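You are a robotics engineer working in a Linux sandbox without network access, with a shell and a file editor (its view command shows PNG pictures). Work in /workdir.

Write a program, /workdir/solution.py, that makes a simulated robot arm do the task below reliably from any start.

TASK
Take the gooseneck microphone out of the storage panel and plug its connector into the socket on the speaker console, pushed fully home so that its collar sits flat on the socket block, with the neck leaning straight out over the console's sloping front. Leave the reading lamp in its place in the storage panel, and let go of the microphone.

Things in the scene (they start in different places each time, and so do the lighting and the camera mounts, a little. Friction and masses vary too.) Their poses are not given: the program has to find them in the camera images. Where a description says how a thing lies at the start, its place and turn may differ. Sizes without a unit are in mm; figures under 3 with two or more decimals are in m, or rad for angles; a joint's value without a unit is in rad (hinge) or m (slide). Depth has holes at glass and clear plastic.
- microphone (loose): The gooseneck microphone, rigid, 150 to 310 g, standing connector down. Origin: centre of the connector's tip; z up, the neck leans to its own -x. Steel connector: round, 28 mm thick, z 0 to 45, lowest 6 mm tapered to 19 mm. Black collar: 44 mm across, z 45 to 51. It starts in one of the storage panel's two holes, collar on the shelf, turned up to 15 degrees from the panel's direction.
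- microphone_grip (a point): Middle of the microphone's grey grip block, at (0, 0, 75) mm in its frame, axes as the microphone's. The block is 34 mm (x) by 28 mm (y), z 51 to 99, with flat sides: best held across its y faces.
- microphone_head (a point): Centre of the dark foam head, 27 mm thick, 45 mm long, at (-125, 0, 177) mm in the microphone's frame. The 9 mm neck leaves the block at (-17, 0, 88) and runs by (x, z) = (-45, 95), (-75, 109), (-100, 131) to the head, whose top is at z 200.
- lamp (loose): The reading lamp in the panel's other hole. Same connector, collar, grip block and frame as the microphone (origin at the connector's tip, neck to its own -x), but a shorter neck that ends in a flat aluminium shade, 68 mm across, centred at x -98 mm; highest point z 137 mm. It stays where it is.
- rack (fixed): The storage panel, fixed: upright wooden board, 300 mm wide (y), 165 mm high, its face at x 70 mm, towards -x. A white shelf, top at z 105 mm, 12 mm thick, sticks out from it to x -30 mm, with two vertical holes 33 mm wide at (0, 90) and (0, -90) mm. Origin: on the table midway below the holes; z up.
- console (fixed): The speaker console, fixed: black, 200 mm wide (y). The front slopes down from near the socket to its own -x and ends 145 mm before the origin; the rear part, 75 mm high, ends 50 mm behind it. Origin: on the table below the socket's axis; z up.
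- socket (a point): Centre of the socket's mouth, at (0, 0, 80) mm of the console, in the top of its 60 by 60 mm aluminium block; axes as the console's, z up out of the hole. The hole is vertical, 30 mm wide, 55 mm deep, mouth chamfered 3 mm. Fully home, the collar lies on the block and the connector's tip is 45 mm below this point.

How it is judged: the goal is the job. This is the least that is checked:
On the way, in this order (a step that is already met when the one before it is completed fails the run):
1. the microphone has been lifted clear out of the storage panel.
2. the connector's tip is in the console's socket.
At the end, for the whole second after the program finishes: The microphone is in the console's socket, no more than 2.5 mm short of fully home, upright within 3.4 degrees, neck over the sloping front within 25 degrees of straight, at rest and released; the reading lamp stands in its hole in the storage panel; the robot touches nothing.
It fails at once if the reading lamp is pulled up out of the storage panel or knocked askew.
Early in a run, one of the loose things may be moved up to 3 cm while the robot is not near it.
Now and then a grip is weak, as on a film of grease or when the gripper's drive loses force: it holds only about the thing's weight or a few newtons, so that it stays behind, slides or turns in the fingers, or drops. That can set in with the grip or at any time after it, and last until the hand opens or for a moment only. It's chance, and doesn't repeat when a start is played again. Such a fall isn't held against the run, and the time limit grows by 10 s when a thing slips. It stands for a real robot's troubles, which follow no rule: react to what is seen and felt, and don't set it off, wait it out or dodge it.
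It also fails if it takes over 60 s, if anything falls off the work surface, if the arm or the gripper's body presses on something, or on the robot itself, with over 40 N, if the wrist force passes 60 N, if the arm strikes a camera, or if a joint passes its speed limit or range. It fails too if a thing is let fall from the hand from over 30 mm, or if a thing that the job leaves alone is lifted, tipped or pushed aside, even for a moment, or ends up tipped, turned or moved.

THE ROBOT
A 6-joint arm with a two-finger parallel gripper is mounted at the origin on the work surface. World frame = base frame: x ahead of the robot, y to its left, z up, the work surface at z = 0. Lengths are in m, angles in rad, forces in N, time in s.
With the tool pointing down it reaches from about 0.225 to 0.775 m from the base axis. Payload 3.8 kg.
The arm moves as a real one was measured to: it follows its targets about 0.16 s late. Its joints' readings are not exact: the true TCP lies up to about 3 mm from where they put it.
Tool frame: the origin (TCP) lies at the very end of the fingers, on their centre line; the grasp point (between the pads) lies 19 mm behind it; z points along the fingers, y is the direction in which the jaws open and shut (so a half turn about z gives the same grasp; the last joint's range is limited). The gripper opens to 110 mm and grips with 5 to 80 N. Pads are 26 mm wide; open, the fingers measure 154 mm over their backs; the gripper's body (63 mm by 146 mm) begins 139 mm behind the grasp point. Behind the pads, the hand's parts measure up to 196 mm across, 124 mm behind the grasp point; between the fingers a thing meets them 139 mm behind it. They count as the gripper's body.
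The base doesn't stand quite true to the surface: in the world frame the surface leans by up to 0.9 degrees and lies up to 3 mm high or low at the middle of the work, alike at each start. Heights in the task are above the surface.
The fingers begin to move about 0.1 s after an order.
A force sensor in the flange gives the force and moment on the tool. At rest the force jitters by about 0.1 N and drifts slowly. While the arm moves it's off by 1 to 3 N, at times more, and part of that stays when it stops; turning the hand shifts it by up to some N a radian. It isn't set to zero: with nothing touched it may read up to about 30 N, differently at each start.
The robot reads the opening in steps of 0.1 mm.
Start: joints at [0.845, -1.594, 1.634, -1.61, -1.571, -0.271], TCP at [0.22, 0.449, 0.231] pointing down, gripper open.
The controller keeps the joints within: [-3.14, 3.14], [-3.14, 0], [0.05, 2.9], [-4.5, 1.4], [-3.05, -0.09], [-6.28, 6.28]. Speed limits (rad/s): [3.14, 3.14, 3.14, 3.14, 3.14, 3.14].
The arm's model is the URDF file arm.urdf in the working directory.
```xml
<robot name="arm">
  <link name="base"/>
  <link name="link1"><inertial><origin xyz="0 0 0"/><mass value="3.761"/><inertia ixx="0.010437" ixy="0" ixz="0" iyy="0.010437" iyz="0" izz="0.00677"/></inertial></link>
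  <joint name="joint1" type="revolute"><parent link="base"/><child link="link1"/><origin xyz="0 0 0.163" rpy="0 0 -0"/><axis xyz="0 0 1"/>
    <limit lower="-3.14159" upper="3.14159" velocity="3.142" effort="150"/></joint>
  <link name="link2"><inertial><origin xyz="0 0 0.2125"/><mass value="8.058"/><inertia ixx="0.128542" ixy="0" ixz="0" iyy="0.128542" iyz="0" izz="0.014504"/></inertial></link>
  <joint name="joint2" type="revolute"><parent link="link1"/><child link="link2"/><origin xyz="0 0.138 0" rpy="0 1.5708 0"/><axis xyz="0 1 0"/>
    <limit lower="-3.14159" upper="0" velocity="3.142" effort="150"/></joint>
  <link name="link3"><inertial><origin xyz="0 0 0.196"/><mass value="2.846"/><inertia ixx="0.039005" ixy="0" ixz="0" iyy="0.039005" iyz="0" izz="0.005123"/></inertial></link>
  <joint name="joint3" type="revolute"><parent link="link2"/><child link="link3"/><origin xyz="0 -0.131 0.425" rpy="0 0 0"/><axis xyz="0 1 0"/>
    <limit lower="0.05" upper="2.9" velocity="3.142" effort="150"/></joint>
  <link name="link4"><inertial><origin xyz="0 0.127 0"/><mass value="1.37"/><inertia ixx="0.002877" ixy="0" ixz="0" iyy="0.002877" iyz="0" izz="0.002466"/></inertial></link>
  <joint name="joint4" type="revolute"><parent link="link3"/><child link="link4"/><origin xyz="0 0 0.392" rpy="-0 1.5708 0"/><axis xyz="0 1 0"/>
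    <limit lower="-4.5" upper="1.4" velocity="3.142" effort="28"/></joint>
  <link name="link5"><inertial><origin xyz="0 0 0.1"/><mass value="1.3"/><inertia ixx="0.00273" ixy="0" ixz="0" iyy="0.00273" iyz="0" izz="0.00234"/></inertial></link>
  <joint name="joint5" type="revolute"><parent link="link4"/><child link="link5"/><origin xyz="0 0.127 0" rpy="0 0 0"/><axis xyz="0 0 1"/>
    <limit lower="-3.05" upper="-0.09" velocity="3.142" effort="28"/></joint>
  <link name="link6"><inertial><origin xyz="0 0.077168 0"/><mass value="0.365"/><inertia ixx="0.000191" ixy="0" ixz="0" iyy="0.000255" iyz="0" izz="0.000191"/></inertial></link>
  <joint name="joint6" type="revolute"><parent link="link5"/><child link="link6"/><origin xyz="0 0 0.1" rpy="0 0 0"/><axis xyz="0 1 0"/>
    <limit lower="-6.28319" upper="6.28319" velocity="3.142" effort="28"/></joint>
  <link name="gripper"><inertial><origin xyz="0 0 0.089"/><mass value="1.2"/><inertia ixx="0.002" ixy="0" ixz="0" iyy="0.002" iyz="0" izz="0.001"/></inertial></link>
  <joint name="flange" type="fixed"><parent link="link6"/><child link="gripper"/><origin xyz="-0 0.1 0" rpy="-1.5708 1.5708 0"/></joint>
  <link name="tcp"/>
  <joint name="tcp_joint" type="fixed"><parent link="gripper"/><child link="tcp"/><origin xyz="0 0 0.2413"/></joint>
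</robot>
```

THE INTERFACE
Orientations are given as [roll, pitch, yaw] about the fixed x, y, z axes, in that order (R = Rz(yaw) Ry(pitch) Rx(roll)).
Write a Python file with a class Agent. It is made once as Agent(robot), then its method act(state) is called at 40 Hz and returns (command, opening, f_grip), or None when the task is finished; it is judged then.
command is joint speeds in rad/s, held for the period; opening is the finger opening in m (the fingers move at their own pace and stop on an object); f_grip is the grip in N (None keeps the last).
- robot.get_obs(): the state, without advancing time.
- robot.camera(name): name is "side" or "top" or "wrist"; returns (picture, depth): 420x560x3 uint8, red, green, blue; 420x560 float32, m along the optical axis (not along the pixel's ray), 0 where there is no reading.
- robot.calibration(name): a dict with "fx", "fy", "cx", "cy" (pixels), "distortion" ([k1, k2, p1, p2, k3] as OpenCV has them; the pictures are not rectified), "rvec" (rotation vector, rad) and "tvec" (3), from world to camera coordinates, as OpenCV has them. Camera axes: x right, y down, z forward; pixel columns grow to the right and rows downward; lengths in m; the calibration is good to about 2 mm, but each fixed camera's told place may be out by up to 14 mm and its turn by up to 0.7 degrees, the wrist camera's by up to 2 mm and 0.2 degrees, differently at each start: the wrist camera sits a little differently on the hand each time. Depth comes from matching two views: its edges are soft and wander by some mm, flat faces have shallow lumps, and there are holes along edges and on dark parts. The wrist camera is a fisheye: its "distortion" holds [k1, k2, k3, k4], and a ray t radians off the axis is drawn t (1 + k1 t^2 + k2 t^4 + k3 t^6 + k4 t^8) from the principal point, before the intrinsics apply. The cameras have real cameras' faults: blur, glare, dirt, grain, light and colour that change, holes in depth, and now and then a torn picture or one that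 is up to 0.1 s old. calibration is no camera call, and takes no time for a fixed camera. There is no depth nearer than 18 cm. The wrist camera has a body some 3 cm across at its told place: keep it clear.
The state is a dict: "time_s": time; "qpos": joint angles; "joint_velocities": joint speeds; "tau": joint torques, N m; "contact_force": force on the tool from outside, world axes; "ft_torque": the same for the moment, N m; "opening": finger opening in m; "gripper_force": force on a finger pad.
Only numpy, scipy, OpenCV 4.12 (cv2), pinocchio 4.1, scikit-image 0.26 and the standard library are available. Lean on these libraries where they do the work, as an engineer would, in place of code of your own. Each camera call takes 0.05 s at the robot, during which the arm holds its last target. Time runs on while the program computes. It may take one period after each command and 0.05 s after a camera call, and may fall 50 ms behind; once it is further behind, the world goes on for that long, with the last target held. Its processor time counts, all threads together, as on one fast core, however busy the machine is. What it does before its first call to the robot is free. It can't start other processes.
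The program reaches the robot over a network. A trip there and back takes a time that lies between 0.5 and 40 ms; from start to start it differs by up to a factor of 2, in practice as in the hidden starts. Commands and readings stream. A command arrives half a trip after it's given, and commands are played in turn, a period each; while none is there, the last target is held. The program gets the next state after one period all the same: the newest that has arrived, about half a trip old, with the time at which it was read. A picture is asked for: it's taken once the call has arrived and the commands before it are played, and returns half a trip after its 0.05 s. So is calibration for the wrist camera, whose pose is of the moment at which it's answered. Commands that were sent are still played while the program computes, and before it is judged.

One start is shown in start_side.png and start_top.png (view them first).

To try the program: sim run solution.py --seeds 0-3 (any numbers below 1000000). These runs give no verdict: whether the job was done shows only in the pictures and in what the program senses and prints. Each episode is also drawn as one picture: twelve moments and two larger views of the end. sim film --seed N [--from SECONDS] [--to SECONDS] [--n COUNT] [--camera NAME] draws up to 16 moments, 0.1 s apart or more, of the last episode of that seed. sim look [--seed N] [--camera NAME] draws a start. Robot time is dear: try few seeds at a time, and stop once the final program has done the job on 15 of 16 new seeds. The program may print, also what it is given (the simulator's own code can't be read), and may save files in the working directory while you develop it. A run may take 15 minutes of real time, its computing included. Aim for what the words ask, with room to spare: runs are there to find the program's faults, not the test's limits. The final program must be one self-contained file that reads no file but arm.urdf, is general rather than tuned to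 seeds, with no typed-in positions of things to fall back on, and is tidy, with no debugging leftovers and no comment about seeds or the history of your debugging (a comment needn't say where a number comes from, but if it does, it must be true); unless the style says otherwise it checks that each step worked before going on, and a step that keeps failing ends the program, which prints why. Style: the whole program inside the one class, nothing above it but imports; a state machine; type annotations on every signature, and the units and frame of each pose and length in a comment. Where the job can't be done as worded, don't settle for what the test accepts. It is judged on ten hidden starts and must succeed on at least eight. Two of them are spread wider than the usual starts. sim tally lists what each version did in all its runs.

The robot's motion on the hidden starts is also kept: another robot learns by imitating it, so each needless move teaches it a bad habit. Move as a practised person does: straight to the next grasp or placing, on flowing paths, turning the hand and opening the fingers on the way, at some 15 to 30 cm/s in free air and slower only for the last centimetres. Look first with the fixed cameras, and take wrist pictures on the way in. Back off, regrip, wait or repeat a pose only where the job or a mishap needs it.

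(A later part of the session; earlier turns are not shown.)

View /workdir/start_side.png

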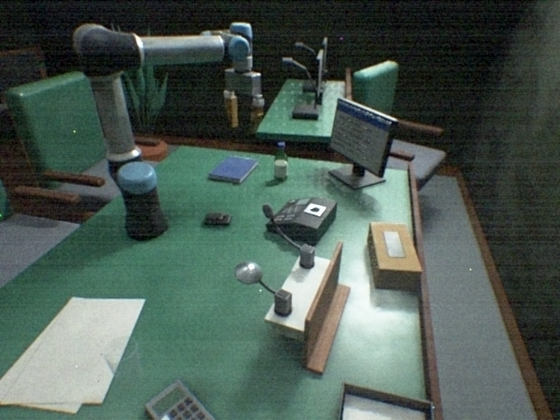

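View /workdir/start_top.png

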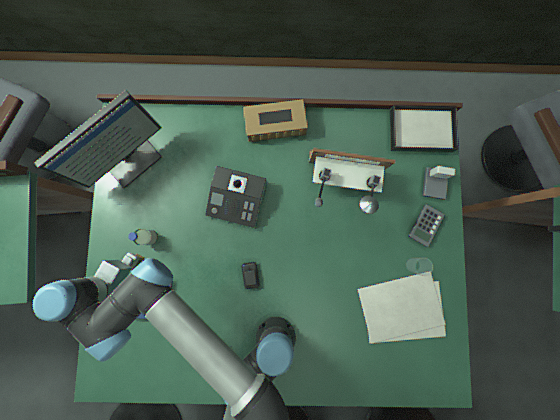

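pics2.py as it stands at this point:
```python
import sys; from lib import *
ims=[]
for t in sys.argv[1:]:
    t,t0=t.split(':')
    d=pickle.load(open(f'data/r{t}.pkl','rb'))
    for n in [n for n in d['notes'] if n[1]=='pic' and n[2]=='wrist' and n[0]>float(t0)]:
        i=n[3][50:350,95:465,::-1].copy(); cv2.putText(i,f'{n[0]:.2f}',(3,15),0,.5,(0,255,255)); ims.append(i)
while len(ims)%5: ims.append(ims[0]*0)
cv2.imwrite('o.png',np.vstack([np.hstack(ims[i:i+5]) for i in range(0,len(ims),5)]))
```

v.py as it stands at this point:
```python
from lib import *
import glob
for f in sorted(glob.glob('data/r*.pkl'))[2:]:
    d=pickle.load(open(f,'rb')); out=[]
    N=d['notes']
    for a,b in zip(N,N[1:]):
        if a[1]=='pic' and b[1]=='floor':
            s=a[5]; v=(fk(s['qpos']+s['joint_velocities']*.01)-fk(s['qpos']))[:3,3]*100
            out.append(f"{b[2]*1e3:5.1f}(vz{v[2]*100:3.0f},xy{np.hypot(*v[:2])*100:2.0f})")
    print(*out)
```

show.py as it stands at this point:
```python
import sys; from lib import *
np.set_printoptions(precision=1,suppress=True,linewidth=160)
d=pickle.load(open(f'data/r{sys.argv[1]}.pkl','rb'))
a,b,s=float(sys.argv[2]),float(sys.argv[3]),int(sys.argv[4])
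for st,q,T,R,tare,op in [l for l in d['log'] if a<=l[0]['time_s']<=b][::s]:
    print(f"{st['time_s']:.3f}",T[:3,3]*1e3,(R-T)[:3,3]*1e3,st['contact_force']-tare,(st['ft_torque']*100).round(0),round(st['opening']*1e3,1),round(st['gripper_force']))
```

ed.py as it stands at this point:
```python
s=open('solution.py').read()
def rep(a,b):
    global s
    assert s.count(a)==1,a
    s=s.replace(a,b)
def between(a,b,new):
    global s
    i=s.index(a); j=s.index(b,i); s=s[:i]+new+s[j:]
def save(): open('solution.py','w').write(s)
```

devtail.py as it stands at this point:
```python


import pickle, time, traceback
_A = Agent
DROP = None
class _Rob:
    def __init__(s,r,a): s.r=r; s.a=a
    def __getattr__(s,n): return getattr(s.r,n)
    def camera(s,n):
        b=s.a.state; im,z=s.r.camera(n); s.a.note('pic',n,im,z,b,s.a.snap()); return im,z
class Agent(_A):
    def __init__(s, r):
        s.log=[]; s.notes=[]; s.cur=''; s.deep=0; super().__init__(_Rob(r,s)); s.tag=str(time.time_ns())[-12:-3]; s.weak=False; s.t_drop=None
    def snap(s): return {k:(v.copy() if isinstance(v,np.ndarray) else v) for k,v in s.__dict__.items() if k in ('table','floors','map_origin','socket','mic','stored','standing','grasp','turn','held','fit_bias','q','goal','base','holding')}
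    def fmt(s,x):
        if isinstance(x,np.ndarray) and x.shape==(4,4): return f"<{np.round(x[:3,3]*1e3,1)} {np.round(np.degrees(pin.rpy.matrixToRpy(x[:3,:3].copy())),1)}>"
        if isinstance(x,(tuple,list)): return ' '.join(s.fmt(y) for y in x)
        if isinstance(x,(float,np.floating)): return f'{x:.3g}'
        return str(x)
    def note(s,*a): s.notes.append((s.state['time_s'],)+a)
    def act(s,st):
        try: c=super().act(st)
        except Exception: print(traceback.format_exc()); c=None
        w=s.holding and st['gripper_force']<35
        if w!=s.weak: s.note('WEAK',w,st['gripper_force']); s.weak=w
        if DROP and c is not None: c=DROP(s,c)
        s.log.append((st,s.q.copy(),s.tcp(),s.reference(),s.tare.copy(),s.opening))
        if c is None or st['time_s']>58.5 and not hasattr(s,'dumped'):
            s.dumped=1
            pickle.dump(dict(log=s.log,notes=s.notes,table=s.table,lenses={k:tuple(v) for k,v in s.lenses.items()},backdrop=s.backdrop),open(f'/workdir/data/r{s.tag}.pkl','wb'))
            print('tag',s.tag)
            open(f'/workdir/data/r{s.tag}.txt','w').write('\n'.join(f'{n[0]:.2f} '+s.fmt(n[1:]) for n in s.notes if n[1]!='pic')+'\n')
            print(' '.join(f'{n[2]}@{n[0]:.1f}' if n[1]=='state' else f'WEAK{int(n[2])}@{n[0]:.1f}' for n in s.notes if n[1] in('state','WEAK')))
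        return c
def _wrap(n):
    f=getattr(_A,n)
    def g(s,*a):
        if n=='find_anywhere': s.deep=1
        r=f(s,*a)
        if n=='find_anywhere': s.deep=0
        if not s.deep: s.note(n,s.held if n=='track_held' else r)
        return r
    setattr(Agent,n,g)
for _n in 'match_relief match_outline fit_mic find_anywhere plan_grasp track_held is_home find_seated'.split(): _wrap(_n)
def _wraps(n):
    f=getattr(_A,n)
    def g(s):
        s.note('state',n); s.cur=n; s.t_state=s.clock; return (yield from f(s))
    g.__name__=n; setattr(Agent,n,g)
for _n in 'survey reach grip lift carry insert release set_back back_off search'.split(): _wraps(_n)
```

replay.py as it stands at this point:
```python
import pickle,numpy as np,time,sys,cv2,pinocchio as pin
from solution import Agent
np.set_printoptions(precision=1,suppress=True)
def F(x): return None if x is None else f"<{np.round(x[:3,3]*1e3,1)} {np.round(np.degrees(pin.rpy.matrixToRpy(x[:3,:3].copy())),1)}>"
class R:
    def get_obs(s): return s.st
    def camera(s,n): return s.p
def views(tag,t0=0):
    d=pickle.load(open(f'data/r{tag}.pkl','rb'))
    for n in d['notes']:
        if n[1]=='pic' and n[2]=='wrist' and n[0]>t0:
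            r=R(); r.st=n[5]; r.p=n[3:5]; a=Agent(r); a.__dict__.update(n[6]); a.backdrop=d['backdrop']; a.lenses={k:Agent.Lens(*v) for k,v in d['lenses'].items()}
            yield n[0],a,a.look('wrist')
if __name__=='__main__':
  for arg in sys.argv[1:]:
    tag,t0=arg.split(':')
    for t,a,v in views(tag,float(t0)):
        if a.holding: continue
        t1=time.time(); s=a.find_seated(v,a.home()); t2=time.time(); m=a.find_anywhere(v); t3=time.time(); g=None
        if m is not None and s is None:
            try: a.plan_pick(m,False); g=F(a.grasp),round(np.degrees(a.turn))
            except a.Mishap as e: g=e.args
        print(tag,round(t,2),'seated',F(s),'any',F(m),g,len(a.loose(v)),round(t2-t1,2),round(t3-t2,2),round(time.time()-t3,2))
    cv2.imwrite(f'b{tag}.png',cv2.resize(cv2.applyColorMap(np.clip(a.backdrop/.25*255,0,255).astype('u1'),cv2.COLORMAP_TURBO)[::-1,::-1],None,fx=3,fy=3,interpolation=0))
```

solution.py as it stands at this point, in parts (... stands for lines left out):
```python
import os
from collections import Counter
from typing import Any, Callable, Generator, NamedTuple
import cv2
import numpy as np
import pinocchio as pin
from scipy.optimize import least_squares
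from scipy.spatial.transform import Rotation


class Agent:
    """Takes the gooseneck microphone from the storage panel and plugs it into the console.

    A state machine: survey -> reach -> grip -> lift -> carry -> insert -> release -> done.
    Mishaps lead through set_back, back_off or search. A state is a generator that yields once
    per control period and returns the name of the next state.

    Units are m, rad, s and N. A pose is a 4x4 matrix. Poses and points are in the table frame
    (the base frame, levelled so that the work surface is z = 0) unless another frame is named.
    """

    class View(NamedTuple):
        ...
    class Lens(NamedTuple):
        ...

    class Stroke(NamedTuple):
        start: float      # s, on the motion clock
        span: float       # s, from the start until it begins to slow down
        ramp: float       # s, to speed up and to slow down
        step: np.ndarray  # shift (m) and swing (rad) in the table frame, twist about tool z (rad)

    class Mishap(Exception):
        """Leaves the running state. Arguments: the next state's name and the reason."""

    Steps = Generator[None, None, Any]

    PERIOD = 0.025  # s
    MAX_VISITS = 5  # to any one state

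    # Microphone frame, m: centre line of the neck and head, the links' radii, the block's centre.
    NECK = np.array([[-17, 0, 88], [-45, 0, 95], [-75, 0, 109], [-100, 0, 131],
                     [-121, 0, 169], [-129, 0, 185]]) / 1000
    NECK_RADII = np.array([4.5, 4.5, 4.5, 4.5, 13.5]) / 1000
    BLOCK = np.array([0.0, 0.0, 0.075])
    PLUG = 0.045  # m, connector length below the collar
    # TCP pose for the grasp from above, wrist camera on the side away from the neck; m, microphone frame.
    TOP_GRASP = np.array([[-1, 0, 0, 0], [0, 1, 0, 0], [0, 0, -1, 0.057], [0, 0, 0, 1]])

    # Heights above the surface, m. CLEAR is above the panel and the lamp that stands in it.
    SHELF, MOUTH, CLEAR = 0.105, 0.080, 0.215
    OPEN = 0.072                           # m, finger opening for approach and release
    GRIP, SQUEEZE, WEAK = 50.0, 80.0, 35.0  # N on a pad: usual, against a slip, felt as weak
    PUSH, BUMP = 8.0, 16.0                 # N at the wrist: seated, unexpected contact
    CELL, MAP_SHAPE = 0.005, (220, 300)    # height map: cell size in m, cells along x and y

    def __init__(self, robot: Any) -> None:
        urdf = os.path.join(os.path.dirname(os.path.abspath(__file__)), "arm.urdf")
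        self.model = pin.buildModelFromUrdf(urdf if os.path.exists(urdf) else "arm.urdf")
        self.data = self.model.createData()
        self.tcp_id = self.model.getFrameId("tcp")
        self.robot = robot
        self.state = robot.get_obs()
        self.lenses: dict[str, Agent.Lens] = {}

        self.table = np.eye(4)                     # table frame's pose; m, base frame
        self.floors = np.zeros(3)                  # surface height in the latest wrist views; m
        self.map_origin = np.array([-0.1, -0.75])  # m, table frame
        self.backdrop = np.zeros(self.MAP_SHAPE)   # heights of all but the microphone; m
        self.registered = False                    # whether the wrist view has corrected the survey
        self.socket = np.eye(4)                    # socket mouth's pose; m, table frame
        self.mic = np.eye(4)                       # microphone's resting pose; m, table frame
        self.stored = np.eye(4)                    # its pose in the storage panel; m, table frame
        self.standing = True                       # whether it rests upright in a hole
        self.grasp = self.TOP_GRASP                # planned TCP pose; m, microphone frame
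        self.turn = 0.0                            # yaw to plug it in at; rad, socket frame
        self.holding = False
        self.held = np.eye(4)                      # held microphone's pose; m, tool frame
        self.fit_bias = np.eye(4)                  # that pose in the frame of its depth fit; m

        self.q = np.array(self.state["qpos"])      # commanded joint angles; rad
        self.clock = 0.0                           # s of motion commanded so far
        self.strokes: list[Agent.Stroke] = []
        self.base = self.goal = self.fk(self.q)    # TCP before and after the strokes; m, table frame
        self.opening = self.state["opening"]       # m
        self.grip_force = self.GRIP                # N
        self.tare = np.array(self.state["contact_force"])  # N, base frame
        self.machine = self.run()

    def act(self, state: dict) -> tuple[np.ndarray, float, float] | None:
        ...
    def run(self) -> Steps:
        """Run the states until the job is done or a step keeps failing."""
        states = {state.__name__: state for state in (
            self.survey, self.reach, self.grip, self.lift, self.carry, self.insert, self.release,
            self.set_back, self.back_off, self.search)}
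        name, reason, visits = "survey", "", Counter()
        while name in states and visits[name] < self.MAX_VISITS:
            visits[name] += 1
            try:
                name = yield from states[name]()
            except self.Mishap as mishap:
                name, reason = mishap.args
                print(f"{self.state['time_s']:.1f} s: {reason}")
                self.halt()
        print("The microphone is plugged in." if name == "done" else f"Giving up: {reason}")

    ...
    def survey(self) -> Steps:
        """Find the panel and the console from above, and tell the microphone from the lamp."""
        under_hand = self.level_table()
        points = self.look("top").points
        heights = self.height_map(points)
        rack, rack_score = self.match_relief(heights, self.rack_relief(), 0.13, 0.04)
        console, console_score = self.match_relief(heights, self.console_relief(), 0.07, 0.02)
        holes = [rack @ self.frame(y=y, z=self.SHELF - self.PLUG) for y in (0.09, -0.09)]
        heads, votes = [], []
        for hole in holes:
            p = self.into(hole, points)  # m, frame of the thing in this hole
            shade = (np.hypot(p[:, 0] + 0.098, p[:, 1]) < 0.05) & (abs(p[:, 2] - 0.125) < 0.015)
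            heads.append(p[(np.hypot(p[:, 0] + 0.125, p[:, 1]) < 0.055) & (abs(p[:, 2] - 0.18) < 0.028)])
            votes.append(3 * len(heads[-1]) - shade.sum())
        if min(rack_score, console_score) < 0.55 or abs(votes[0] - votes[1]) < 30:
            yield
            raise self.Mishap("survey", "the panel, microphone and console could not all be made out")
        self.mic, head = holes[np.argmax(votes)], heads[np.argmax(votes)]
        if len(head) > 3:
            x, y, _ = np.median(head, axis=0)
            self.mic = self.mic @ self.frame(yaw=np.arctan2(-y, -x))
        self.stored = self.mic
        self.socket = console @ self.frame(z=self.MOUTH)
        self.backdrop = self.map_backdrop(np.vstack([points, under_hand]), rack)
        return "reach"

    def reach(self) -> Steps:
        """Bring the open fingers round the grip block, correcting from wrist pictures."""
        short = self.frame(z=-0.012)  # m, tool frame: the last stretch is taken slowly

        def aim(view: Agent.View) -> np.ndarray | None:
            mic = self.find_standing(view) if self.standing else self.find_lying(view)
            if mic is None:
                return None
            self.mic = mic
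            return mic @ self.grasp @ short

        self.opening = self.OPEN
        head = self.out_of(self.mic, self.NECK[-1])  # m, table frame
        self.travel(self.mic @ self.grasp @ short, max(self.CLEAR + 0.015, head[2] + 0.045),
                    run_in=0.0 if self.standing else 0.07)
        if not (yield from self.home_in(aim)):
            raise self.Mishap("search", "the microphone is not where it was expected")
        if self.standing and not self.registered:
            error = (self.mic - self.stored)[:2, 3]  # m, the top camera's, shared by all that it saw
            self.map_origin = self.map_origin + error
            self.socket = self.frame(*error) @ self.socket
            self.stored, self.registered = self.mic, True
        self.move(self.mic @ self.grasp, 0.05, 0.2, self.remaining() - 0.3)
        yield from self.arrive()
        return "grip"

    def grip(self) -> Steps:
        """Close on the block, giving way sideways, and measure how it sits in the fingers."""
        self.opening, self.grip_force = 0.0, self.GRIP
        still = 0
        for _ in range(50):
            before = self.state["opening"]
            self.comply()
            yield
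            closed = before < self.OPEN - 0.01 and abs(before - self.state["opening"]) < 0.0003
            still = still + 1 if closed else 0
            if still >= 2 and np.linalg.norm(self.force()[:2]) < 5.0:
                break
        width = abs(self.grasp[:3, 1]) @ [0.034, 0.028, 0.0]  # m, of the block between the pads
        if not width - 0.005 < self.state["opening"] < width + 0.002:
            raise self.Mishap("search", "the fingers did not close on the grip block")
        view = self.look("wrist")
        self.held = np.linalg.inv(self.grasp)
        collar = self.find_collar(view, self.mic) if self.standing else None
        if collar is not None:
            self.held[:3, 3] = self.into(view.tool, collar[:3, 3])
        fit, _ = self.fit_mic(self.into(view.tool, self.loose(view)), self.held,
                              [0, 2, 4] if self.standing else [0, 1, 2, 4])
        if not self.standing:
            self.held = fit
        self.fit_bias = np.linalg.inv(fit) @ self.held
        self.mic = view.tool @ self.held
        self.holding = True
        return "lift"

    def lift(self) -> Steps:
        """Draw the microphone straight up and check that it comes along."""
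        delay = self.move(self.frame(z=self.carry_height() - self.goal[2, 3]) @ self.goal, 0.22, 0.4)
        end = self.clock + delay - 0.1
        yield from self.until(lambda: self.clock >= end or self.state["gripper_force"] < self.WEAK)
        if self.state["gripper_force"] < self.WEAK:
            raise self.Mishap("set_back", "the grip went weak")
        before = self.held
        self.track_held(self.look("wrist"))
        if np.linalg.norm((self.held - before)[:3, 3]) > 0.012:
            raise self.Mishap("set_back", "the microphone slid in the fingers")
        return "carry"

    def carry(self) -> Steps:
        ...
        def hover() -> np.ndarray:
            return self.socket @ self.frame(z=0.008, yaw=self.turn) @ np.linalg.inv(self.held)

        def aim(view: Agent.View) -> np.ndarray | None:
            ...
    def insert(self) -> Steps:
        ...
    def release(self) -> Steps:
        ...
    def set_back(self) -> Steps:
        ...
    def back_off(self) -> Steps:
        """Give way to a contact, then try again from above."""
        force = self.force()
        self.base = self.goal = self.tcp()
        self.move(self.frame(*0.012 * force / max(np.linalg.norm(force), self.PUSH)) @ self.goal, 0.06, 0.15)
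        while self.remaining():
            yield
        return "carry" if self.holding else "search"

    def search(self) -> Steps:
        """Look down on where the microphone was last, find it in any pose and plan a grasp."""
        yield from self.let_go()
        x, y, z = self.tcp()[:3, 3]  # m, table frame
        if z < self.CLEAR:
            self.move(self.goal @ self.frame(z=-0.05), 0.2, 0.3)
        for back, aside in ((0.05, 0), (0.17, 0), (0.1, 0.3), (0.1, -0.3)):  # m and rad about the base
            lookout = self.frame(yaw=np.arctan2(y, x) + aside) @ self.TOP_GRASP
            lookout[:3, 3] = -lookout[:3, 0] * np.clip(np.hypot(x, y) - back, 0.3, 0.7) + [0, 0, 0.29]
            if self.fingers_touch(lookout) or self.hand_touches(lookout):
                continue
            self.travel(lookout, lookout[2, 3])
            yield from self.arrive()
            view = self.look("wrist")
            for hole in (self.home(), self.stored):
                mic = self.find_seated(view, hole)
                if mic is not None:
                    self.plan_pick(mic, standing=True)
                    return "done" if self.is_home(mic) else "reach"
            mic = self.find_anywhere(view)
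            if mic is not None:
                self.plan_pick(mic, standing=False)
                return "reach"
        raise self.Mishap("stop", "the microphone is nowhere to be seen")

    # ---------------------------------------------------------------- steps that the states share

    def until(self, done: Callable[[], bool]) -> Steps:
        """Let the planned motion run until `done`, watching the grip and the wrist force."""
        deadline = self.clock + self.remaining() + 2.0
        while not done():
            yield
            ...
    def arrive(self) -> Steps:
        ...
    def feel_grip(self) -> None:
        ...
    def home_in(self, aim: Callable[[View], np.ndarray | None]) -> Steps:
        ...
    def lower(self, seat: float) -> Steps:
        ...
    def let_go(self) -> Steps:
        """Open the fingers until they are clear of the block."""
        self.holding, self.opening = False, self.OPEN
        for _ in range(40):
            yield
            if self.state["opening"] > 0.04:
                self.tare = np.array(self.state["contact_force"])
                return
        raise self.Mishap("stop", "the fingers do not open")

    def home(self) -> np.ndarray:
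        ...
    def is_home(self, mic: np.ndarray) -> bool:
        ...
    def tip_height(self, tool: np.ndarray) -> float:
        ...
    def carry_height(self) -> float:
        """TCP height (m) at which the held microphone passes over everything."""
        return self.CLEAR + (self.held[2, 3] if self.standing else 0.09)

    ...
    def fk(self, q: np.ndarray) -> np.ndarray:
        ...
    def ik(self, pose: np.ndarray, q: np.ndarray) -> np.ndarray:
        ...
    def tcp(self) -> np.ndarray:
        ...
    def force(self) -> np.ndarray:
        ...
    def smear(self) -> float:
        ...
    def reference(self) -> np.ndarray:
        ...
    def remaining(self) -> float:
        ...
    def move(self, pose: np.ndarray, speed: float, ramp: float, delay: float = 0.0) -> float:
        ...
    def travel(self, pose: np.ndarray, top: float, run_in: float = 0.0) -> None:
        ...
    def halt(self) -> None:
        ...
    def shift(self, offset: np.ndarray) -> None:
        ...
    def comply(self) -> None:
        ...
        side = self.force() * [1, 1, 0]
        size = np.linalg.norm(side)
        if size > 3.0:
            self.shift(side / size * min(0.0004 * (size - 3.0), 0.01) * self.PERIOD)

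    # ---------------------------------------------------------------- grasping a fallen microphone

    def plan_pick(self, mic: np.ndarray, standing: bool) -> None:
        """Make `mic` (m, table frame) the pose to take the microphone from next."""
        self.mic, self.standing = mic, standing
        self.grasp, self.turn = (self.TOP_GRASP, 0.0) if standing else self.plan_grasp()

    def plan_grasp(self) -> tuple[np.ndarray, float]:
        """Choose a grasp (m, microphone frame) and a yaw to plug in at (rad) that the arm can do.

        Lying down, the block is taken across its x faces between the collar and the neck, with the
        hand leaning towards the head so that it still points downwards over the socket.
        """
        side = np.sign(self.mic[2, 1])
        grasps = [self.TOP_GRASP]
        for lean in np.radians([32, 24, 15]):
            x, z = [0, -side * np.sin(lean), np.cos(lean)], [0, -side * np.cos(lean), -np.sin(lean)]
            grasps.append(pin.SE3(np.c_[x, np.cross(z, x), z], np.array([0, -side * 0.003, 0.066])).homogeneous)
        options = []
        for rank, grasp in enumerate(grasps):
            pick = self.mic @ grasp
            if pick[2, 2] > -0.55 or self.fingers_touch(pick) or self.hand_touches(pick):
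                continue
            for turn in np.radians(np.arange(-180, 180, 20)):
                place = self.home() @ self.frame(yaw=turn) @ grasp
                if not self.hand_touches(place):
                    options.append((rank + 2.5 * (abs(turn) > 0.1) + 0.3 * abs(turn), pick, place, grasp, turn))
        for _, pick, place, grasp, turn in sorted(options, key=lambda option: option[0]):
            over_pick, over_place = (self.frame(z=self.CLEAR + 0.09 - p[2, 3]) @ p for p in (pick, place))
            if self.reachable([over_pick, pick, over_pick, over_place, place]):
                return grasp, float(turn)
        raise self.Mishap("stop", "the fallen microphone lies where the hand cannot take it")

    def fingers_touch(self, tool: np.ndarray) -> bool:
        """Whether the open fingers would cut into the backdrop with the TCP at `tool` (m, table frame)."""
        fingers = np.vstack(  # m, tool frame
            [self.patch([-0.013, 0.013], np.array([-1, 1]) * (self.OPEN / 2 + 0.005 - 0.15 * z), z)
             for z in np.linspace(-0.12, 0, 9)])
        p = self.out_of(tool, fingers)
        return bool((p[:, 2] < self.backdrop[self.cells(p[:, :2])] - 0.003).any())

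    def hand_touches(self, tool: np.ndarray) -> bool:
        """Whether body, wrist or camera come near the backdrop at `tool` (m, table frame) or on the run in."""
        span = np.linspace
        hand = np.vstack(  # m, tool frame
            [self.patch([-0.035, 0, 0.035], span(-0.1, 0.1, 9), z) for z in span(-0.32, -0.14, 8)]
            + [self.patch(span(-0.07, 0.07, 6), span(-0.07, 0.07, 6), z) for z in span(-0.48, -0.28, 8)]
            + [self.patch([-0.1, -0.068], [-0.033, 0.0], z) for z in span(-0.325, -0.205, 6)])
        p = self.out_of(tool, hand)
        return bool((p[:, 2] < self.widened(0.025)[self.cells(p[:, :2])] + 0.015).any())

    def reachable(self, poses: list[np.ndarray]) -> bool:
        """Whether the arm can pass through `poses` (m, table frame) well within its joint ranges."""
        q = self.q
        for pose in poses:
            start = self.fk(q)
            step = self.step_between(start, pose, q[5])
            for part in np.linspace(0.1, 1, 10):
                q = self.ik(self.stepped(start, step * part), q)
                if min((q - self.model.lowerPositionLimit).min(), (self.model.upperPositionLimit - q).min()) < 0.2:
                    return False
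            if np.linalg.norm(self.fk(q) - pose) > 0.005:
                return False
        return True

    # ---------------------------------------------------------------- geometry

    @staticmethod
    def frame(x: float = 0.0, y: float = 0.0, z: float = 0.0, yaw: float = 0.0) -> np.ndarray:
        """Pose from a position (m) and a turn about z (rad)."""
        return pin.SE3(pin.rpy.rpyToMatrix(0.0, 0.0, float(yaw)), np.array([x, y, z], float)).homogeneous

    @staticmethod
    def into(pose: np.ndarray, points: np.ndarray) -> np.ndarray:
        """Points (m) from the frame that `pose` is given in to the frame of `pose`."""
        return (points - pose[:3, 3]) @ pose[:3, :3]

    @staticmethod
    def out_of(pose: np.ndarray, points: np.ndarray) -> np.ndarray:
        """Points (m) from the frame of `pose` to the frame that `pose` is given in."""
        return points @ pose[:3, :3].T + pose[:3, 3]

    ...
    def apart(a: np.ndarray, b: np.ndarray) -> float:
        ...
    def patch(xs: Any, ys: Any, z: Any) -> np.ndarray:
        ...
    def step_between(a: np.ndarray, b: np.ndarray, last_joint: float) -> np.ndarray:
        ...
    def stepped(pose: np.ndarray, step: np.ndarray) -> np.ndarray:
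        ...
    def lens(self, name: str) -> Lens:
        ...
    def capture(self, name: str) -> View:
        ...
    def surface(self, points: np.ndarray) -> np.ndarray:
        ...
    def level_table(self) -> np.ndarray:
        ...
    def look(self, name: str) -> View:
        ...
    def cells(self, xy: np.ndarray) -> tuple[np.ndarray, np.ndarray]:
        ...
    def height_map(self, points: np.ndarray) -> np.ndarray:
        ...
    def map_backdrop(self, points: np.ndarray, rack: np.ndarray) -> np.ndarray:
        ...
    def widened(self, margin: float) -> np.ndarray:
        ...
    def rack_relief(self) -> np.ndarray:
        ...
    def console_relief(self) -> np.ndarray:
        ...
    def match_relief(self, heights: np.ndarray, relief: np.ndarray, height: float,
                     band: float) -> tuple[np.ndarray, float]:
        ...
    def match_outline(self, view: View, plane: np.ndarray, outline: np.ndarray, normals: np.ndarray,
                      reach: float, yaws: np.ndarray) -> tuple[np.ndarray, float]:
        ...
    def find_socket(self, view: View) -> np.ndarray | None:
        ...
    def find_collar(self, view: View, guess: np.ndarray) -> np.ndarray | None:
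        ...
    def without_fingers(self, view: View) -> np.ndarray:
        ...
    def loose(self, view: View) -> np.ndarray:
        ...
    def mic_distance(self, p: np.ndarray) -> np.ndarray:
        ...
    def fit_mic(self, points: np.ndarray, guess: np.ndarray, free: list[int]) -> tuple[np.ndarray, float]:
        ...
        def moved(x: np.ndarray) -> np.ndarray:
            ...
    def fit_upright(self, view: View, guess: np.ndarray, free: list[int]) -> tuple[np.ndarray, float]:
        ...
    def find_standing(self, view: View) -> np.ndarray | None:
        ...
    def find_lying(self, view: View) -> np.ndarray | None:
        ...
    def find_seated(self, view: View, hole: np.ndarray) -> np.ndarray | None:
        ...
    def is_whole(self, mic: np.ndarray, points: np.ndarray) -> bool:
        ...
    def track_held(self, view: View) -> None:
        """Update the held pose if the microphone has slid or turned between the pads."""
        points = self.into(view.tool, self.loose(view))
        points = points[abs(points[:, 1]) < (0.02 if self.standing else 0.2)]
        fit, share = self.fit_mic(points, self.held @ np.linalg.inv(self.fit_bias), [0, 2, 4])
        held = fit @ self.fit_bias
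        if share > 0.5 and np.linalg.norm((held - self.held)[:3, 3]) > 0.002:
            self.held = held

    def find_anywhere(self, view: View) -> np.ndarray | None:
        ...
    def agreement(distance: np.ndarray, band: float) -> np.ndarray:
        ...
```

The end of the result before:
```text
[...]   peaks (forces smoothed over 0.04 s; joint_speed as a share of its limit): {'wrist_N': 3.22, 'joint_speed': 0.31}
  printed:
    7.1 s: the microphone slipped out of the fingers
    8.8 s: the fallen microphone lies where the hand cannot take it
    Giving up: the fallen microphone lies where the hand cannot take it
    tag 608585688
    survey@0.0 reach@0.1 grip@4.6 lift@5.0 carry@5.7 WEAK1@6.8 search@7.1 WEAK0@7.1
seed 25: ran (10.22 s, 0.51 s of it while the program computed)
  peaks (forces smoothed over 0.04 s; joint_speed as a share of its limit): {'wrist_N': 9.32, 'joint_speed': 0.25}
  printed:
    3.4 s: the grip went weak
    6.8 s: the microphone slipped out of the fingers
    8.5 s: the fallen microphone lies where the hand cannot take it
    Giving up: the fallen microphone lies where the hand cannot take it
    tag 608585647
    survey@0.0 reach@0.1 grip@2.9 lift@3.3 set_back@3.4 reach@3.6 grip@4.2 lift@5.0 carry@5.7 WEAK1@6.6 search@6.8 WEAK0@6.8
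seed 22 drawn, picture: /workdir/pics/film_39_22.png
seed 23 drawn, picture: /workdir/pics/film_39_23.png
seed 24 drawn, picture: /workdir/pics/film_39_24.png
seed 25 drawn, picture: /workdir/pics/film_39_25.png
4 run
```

```bash
cd /workdir; python3 pics2.py 608585693:8.5 608499735:8 608585688:8 608585647:7; cat > v.py <<'E'
from replay import *
for tag in '608585693 608499735 608585688 608585647'.split():
    t,a,v=list(views(tag,7))[-1]
    a.mic=a.find_anywhere(v); print(tag,F(a.mic),F(a.socket))
    side=np.sign(a.mic[2,1])
    for lean in np.radians([32,24,15]):
        x, z = [0, -side * np.sin(lean), np.cos(lean)], [0, -side * np.cos(lean), -np.sin(lean)]
        g=pin.SE3(np.c_[x, np.cross(z, x), z], np.array([0, -side * 0.003, 0.066])).homogeneous
        pick=a.mic@g; op=a.frame(z=.305-pick[2,3])@pick
        o=''
        for turn in np.radians(np.arange(-180,180,20)):
            pl=a.home()@a.frame(yaw=turn)@g; ov=a.frame(z=.305-pl[2,3])@pl
            o+='x' if a.hand_touches(pl) else 'o' if a.reachable([op,pick,op,ov,pl]) else 'r'
        print(round(pick[2,2],2),F(pick),'fing',a.fingers_touch(pick),'hand',a.hand_touches(pick),'reach',a.reachable([op,pick]),o)
E
python3 v.py; cat data/r608585647.txt | head -30
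```

View /workdir/o.png

```text
608585693 <[535.3  56.1  27.6] [-97.7   4.2  36.3]> <[495.1 256.5  80. ] [ 0. -0.  8.]>
-0.77 <[496.1 108.   15.9] [-174.6   39.5  129.7]> fing True hand True reach True oxoooorooxoorrrxxx
-0.85 <[496.1 108.   15.9] [-175.1   31.6  128.9]> fing True hand False reach True xxxooxroxxoorrrxxx
-0.92 <[496.1 108.   15.9] [-175.5   22.6  128. ]> fing True hand False reach True xxxorxxrxxxxxrrxxx
608499735 <[620.7  81.2  26.5] [-96.6   1.6 109.3]> <[468.5 334.4  80. ] [ 0. -0.  6.]>
-0.78 <[559.3  59.4  15.9] [-177.9   38.6 -159.4]> fing False hand True reach True xxxoooooooooorxxxx
-0.86 <[559.3  59.4  15.9] [-178.1   30.6 -159.8]> fing False hand True reach True xxxoooooxxooorxxxx
-0.93 <[559.3  59.4  15.9] [-178.2   21.6 -160.1]> fing False hand True reach True xxxoorxoxxxorrxxxx
608585688 <[615.1  80.   27.1] [ 97.7   1.3 -25.3]> <[636.5 272.9  80. ] [  0.   0. -14.]>
-0.77 <[587.1  21.3  15.2] [ 178.3   39.7 -116.4]> fing True hand True reach True ooorrrrxxxxoxooooo
-0.85 <[587.1  21.3  15.2] [ 178.5   31.7 -116.1]> fing True hand True reach True oxxxxrrxxxxoxxoooo
-0.92 <[587.1  21.3  15.2] [ 178.6   22.7 -115.8]> fing False hand True reach True xxxxxrrxxxxoxxoroo
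608585647 <[358.  370.4  26.6] [ 96.5   0.9 -15.8]> <[ 426.2 -206.2   80. ] [ 0. -0.  8.]>
-0.78 <[340.1 307.7  16.1] [ 178.8   38.5 -106.5]> fing False hand True reach True ooooooooxxorrroooo
-0.86 <[340.1 307.7  16.1] [ 178.9   30.5 -106.3]> fing False hand True reach True oorroooxxxoxxroooo
-0.93 <[340.1 307.7  16.1] [ 179.    21.5 -106.1]> fing False hand True reach True oorrrooxxxxxxroooo
0.00 state survey
0.10 match_relief <[475.5 258.5   0. ] [ 0.   0.  -4.7]> 0.821
0.10 match_relief <[ 419.5 -203.     0. ] [ 0. -0.  8.]> 0.851
0.10 state reach
1.63 fit_mic <[486.9 345.   60. ] [ 0.   0.  -7.1]> 0.855
1.63 match_outline <[489.9 344.7 107. ] [ 0.   0.  -7.1]> 0.509
2.11 fit_mic <[488.7 345.6  60. ] [ 0.   0.  -6.4]> 0.902
2.11 match_outline <[489.6 344.9 107. ] [ 0.   0.  -6.4]> 0.543
2.91 state grip
3.28 match_outline <[490.3 346.9 107. ] [ 0.   0.  -6.4]> 0.418
3.28 fit_mic <[-1.   2.  56.9] [180.   1. 180.]> 0.934
3.28 state lift
3.36 state set_back
3.41 fit_mic <[-1.3  2.  57.1] [180.    1.2 180. ]> 0.932
3.41 track_held <[-0.5  2.  57.2] [180.   0. 180.]>
3.58 state reach
3.64 fit_mic <[489.5 351.   60. ] [-0.   0.  -3.7]> 0.664
3.64 match_outline <[490.2 347.5 107. ] [-0.   0.  -3.7]> 0.43
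4.22 state grip
4.99 match_outline <[489.8 348.  107. ] [-0.   0.  -3.7]> 0.405
4.99 fit_mic <[-0.6  2.  56.7] [180.    1.3 180. ]> 0.946
4.99 state lift
5.67 fit_mic <[-1.   2.  57.1] [180.    1.5 180. ]> 0.915
5.67 track_held <[ 0.8  2.  57.1] [180.   0. 180.]>
5.67 state carry
6.44 DROP
6.57 WEAK True 4.71
6.84 state search
6.84 WEAK False 0
8.54 fit_mic <[ 426.2 -206.2   35. ] [ 0. -0.  8.]> 0
```

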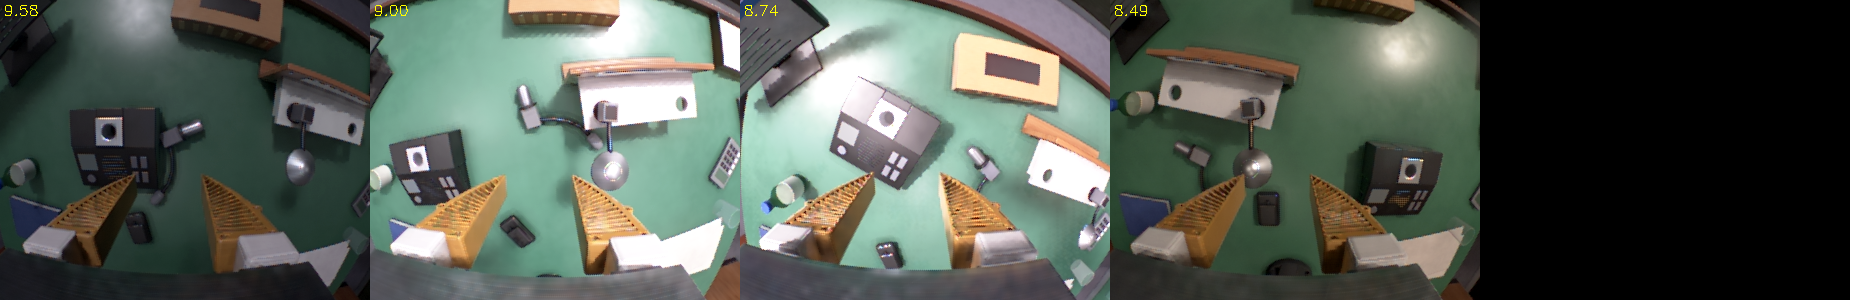

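```bash
cd /workdir; python3 show.py 608585647 3.3 5.1 2; python3 - <<'E'
from ed import *
rep("    Mishaps lead through set_back, back_off or search. A state is a generator that yields once\n    per control period and returns the name of the next state.",
"    Mishaps lead through set_back, back_off, search and lay_down. A state is a generator that\n    yields once per control period and returns the name of the next state.")
rep('''    class Mishap(Exception):''','''    class Plan(NamedTuple):
        grasp: np.ndarray               # TCP pose; m, microphone frame
        width: float                    # m, of the part between the pads
        turn: float = 0.0               # yaw to plug it in at; rad, socket frame
        spot: np.ndarray | None = None  # pose to lay it down at instead; m, table frame

    class Mishap(Exception):''')
rep("MAX_VISITS = 5 ","MAX_VISITS = 6 ")
rep("""    OPEN = 0.072                           # m, finger opening for approach and release
    GRIP, SQUEEZE, WEAK = 50.0, 80.0, 35.0  # N on a pad: usual, against a slip, felt as weak
    PUSH, BUMP = 8.0, 16.0                 # N at the wrist: seated, unexpected contact
    CELL, MAP_SHAPE = 0.005, (220, 300)    # height map: cell size in m, cells along x and y
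""","""    OPEN, NARROW = 0.072, 0.058             # m, finger opening round it standing and lying
    GRIP, SQUEEZE, WEAK = 50.0, 80.0, 35.0  # N on a pad: usual, against a slip, felt as weak
    PUSH, BUMP = 8.0, 16.0                  # N at the wrist: seated, unexpected contact
    CELL, MAP_SHAPE = 0.005, (220, 300)     # height map: cell size in m, cells along x and y
""")
rep("""        self.grasp = self.TOP_GRASP                # planned TCP pose; m, microphone frame
        self.turn = 0.0                            # yaw to plug it in at; rad, socket frame
""","""        self.plan = self.Plan(self.TOP_GRASP, 0.028)
""")
rep("""        self.registered = False  ""","""        self.keep_out = self.backdrop              # the same, widened by a safety margin; m
        self.registered = False  """)
rep("""under_hand]), rack)
""","""under_hand]), rack)
        self.keep_out = self.widened(0.025)
""")
rep("self.set_back, self.back_off, self.search)","self.set_back, self.back_off, self.search, self.lay_down)")
rep("""        self.opening = self.OPEN
        head =""","""        self.opening = self.OPEN if self.standing else self.NARROW
        head =""")
rep("self.holding, self.opening = False, self.OPEN","self.holding, self.opening = False, self.OPEN if self.standing else self.NARROW")
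rep("closed = before < self.OPEN - 0.01 and","closed = before < 0.048 and")
rep("""        width = abs(self.grasp[:3, 1]) @ [0.034, 0.028, 0.0]  # m, of the block between the pads
        if not width - 0.005 < self.state["opening"] < width + 0.002:
            raise self.Mishap("search", "the fingers did not close on the grip block")""","""        if not -0.005 < self.state["opening"] - self.plan.width < 0.002:
            raise self.Mishap("search", "the fingers did not close where they should")""")
rep("""slid in the fingers")
        return "carry\"""","""slid in the fingers")
        return "carry" if self.plan.spot is None else "lay_down\"""")
rep("""        return "carry" if self.holding else "search"
""","""        if not self.holding:
            return "search"
        return "carry" if self.plan.spot is None else "lay_down"
""")
rep("yaw=self.turn)","yaw=self.plan.turn)")
rep("""            self.travel(lookout, lookout[2, 3])
""","""            self.travel(lookout, lookout[2, 3])
            yield from self.until(lambda: self.tcp()[2, 3] > self.CLEAR)
            self.opening = self.OPEN
""")
rep("""    # ---------------------------------------------------------------- steps that""",'''    def lay_down(self) -> Steps:
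        """Lay a fallen microphone on clear surface, where it can be gripped for plugging in."""
        self.travel(self.frame(z=0.02) @ self.plan.spot @ np.linalg.inv(self.held), self.carry_height())
        yield from self.until(lambda: self.remaining() < 0.1)
        yield from self.lower(self.plan.spot[2, 3])
        return "search"

    # ---------------------------------------------------------------- steps that''')
between("    def plan_pick(self","    def fingers_touch",'''    def plan_pick(self, mic: np.ndarray, standing: bool) -> None:
        """Plan how to take the microphone from the pose `mic` (m, table frame)."""
        self.mic, self.standing = mic, standing
        plan = self.Plan(self.TOP_GRASP, 0.028) if standing else self.plan_plugging(mic) or self.plan_laying(mic)
        if plan is None:
            raise self.Mishap("stop", "the fallen microphone lies where the hand cannot take it")
        self.plan = plan

    @staticmethod
    def cross_grasp(up: np.ndarray, lean: float, along: float, depth: float) -> np.ndarray:
        """TCP pose (m, microphone frame) for a grasp across the connector's axis.

        The hand comes from the direction `up`, leaning by `lean` (rad) towards the head. The
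        fingertips end `along` (m) from the tip and `depth` (m) past the axis.
        """
        axis = np.array([0.0, 0.0, 1.0])
        x, z = axis * np.cos(lean) - up * np.sin(lean), -up * np.cos(lean) - axis * np.sin(lean)
        return pin.SE3(np.c_[x, np.cross(z, x), z], axis * along - up * depth).homogeneous

    def plan_plugging(self, mic: np.ndarray) -> Plan | None:
        """A grasp of the microphone at `mic` (m, table frame) with which it can be plugged in.

        Lying down, the block is taken across its x faces between the collar and the neck, with the
        hand leaning towards the head so that it still points downwards over the socket. If the hand
        has no room there with the neck straight, it is plugged in turned and straightened after.
        """
        up = np.array([0.0, np.sign(mic[2, 1]), 0.0])
        plans = [self.Plan(self.TOP_GRASP, 0.028)]
        plans += [self.Plan(self.cross_grasp(up, lean, 0.066, 0.003), 0.034) for lean in np.radians([32, 24, 15])]
        plans = [plan for plan in plans if self.has_room(mic @ plan.grasp)]
        for turn in np.radians(sorted(range(-180, 180, 20), key=abs)):
            for plan in plans:
                place = self.home() @ self.frame(yaw=turn) @ plan.grasp
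                if not self.hand_touches(place) and self.reachable(mic @ plan.grasp, place):
                    return plan._replace(turn=float(turn))
        return None

    def plan_laying(self, mic: np.ndarray) -> Plan | None:
        """Any grasp of the microphone at `mic` (m, table frame), and a clear spot to lay it on."""
        up = mic[2, :3] * [1, 1, 0] / np.hypot(*mic[2, :2])
        face = np.array([0.0, np.sign(up[1]), 0.0])
        plans = [self.Plan(self.cross_grasp(face, lean, 0.067, 0.006), 0.034) for lean in np.radians([-7, 12])]
        plans += [self.Plan(self.cross_grasp(up, lean, 0.022, 0.008), 0.028) for lean in np.radians([-7, 15, -30])]
        plans += [plan._replace(grasp=plan.grasp @ self.frame(yaw=np.pi)) for plan in plans]
        plans = [plan for plan in plans if self.has_room(mic @ plan.grasp)]
        heading, _, roll = Rotation.from_matrix(mic[:3, :3]).as_euler("ZYZ")
        flat = np.sign(roll) * np.pi / 2
        spine = np.vstack([np.linspace([0, 0, 0.006], self.BLOCK, 6), self.NECK])  # m, microphone frame
        radii = np.r_[0.014, 0.014, 0.014, 0.022, 0.018, 0.016, self.NECK_RADII, self.NECK_RADII[-1]]

        def lying(place: np.ndarray, yaw: float, spin: float) -> np.ndarray:
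            turn = Rotation.from_euler("ZYZ", [yaw, np.radians(97), spin]).as_matrix()
            origin = np.r_[place[:2] - (turn @ self.BLOCK)[:2], (radii - spine @ turn[2]).max()]
            return pin.SE3(turn, origin).homogeneous

        places = self.patch(np.arange(0.3, 0.61, 0.05), np.arange(-0.35, 0.36, 0.05), 0.0)
        places = places[self.widened(0.07)[self.cells(places[:, :2])] < 0.012]
        for place in sorted(places, key=lambda place: np.linalg.norm(place - mic[:3, 3])) if plans else []:
            for yaw in heading + np.radians(sorted(range(-180, 180, 30), key=abs)):
                rest, spot = lying(place, yaw, flat), lying(place, yaw, np.clip(flat, roll - 0.3, roll + 0.3))
                if self.keep_out[self.cells(self.out_of(rest, spine)[:, :2])].max() > 0.012:
                    continue
                if not self.has_room(rest @ self.cross_grasp(face, np.radians(36), 0.066, 0.003)):
                    continue
                for plan in plans:
                    if (self.has_room(spot @ plan.grasp) and self.reachable(mic @ plan.grasp, spot @ plan.grasp)
                            and self.plan_plugging(rest)):
                        return plan._replace(spot=spot)
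        return None

    def has_room(self, tool: np.ndarray) -> bool:
        """Whether the hand can come down to grasp at `tool`; m, table frame."""
        return tool[2, 2] < -0.55 and not self.fingers_touch(tool) and not self.hand_touches(tool)

''')
rep("(self.OPEN / 2 + 0.005","(self.NARROW / 2 + 0.005")
rep("self.widened(0.025)[self.cells(p[:, :2])] + 0.015","self.keep_out[self.cells(p[:, :2])] + 0.012")
rep('''    def reachable(self, poses: list[np.ndarray]) -> bool:
        """Whether the arm can pass through `poses` (m, table frame) well within its joint ranges."""
        q = self.q
        for pose in poses:''','''    def reachable(self, pick: np.ndarray, place: np.ndarray) -> bool:
        """Whether the arm can carry from `pick` to `place` (m, table frame) well within its ranges."""
        over_pick, over_place = (self.frame(z=self.CLEAR + self.HANG - p[2, 3]) @ p for p in (pick, place))
        q = self.q
        for pose in (over_pick, pick, over_pick, over_place, place):''')
rep("if self.standing else 0.09)","if self.standing else self.HANG)")
rep("""    # TCP pose for the grasp from above""","""    HANG = 0.09   # m, how far below the TCP it may swing when it was picked up lying
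    # TCP pose for the grasp from above""")
rep("""        if share > 0.5 and np.linalg.norm((held - self.held)[:3, 3]) > 0.002:""","""        change = self.step_between(self.held, held, 0.0)
        if share > 0.5 and (np.linalg.norm(change[:3]) > 0.002 or np.linalg.norm(change[3:]) > 0.05):""")
import ed
ed.s=ed.s.replace("self.grasp","self.plan.grasp")
save()
E
sed -i "s/'grasp','turn',//; s/plan_grasp/plan_pick/; s/back_off search'/back_off search lay_down'/; s/s.held if n=='track_held' else r/s.held if n=='track_held' else tuple(s.plan) if n=='plan_pick' else r/" devtail.py
sed -i "s/a.backdrop=d\['backdrop'\];/a.backdrop=d['backdrop']; a.keep_out=a.widened(.025);/; s/g=F(a.grasp),round(np.degrees(a.turn))/g=F(a.plan.grasp),round(np.degrees(a.plan.turn)),F(a.plan.spot)/" replay.py
python3 replay.py 608585693:8.5 608499735:8 608585688:8 608585647:7 412138972:15
```

```text
3.308 [489.6 345.  117.1] [ 0.  -0.   0.1] [-0.1 -0.   1.2] [ 8. 16. -2.] 25.9 50
3.358 [489.6 345.  117.2] [ 0.  -0.   0.4] [0.2 0.1 0.7] [16.  3. -2.] 27.0 21
3.458 [489.6 344.9 117.3] [ 0.  -0.   0.3] [ 0.1 -0.  -0.6] [17.  0. -0.] 27.5 9
3.508 [489.6 344.9 117.4] [ 0.  -0.   0.2] [ 0.   0.3 -0.8] [16.  2. -3.] 27.6 9
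3.558 [489.6 344.9 117.5] [0.  0.  0.1] [-0.6  0.3  0.3] [11.  1. -1.] 36.6 0
3.667 [489.6 344.9 117.6] [0.  0.  0.2] [ 0.  -0.4 -0.3] [11.  2. -1.] 66.6 0
3.717 [489.6 344.9 117.6] [0.1 0.3 1. ] [-0.  -0.5 -0.1] [10.  0. -2.] 70.1 0
3.767 [489.6 345.  117.7] [0.2 0.8 2.8] [-0.2 -0.1 -0.6] [12.  2. -1.] 71.4 0
3.817 [489.5 345.1 118.1] [0.4 1.3 4.3] [-0.6 -0.3 -0.7] [10. -0. -0.] 71.8 0
3.867 [489.6 345.3 118.9] [0.5 1.6 4.5] [-0.1  0.5 -0.1] [ 8.  3. -0.] 71.9 0
3.917 [489.7 345.7 120.2] [0.5 1.6 2.8] [ 0.2 -0.5 -0.9] [ 8.  5. -0.] 72.0 0
3.967 [489.9 346.2 121.5] [ 0.3  1.2 -0.1] [-0.5 -0.2 -0.2] [10.  0. -1.] 72.0 0
4.017 [490.1 346.7 122.2] [ 0.2  0.8 -3. ] [ 0.5 -0.  -0.7] [12.  3.  0.] 72.0 0
4.067 [490.2 347.  122.1] [ 0.   0.4 -4.4] [0.5 0.3 0.4] [10.  2. -1.] 72.0 0
4.117 [490.3 347.2 121.1] [-0.   0.2 -4. ] [ 0.9 -0.4  0.1] [12.  4. -2.] 72.0 0
4.167 [490.2 347.3 119.8] [ 0.   0.1 -2.8] [ 0.1 -1.   0.9] [15.  2. -2.] 72.0 0
4.217 [490.2 347.4 118.6] [ 0.   0.1 -1.6] [0.1 0.1 0.8] [13.  2.  0.] 72.0 0
4.267 [490.2 347.4 117.9] [ 0.1  0.1 -0.9] [-0.6 -0.   0.4] [12.  3.  1.] 72.0 0
4.317 [490.2 347.4 117.4] [ 0.   0.  -0.4] [-0.6 -0.2  0.8] [12.  2. -1.] 72.0 0
4.367 [490.2 347.4 117.2] [ 0.   0.  -0.2] [-0.3 -0.5  0.7] [13.  3. -1.] 62.9 0
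4.417 [490.2 347.4 117.1] [ 0.   0.  -0.1] [ 0.  -0.5  0.4] [11.  3.  1.] 46.0 0
4.467 [490.3 347.1 117.1] [-0.1  0.1 -0.1] [ -0.  -22.7  15.6] [-735.   15.  -11.] 26.6 30
4.517 [490.5 346.4 117.1] [-0.2  0.8 -0.1] [-0.5 -8.5  4.6] [-283.   37.   -4.] 25.9 50
4.567 [490.5 346.3 117.1] [-0.3  0.7 -0.1] [-0.6 -8.4  4.3] [-273.   36.   -2.] 25.9 50
4.617 [490.5 346.3 117.1] [-0.3  0.7 -0.1] [-0.6 -7.9  4.3] [-256.   30.   -5.] 25.9 50
4.667 [490.5 346.2 117.1] [-0.3  0.6 -0.1] [-0.3 -7.4  4.1] [-239.   24.   -3.] 25.9 50
4.717 [490.5 346.2 117.1] [-0.3  0.6 -0.1] [-0.5 -7.   3.7] [-223.   20.   -3.] 25.9 50
4.767 [490.5 346.1 117.1] [-0.3  0.6 -0.1] [-0.1 -6.5  3.6] [-213.   15.   -2.] 25.9 50
4.817 [490.5 346.1 117.1] [-0.3  0.6 -0.1] [-0.3 -6.   3.2] [-197.   12.   -3.] 25.9 50
4.867 [490.5 346.  117.1] [-0.3  0.5 -0.1] [-0.3 -5.3  3.1] [-189.    8.   -3.] 25.9 50
4.917 [490.4 346.  117.1] [-0.2  0.5 -0.1] [-0.  -5.2  2.7] [-176.    8.   -3.] 25.9 50
5.017 [490.4 346.  117.1] [-0.2  0.6  0. ] [-0.  -4.5  2.4] [-160.    2.   -4.] 25.9 50
5.067 [490.4 346.  117.1] [-0.2  0.6  1. ] [-0.1 -3.7  2.2] [-154.    0.   -4.] 25.9 50
608585693 9.58 seated None any <[535.3  56.1  27.6] [-97.7   4.2  36.3]> ('<[ 0.  6. 67.] [  0. -83. -90.]>', 0, '<[594.6  -9.6  36. ] [-97.    0.   36.8]>') 1637 0.02 0.36 0.04
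608499735 9.0 seated None any <[620.7  81.2  26.5] [-96.6   1.6 109.3]> ('stop', 'the fallen microphone lies where the hand cannot take it') 1316 0.01 0.31 0.02
608585688 8.74 seated None any <[615.1  80.   27.1] [ 97.7   1.3 -25.3]> ('<[ 0.2 -8.  22. ] [  0.  -83.   91.3]>', 0, '<[661.3 142.2  36. ] [ 97.    0.  -55.5]>') 1680 0.02 0.33 0.04
608585647 8.49 seated None any <[358.  370.4  26.6] [ 96.5   0.9 -15.8]> ('<[ 0. -6. 67.] [  0. -83.  90.]>', 0, '<[422.2 368.2  36. ] [ 97.    0.  -75.9]>') 1635 0.01 0.33 0.05
412138972 15.6 seated None any <[397.4 409.2  20.2] [  88.7   56.8 -149. ]> ('<[ 6.7 -4.4 22. ] [ -0.  -60.  146.8]>', 0, '<[365.8 315.1  27.8] [  99.1   39.3 -112.2]>') 3640 0.01 0.36 0.03
```

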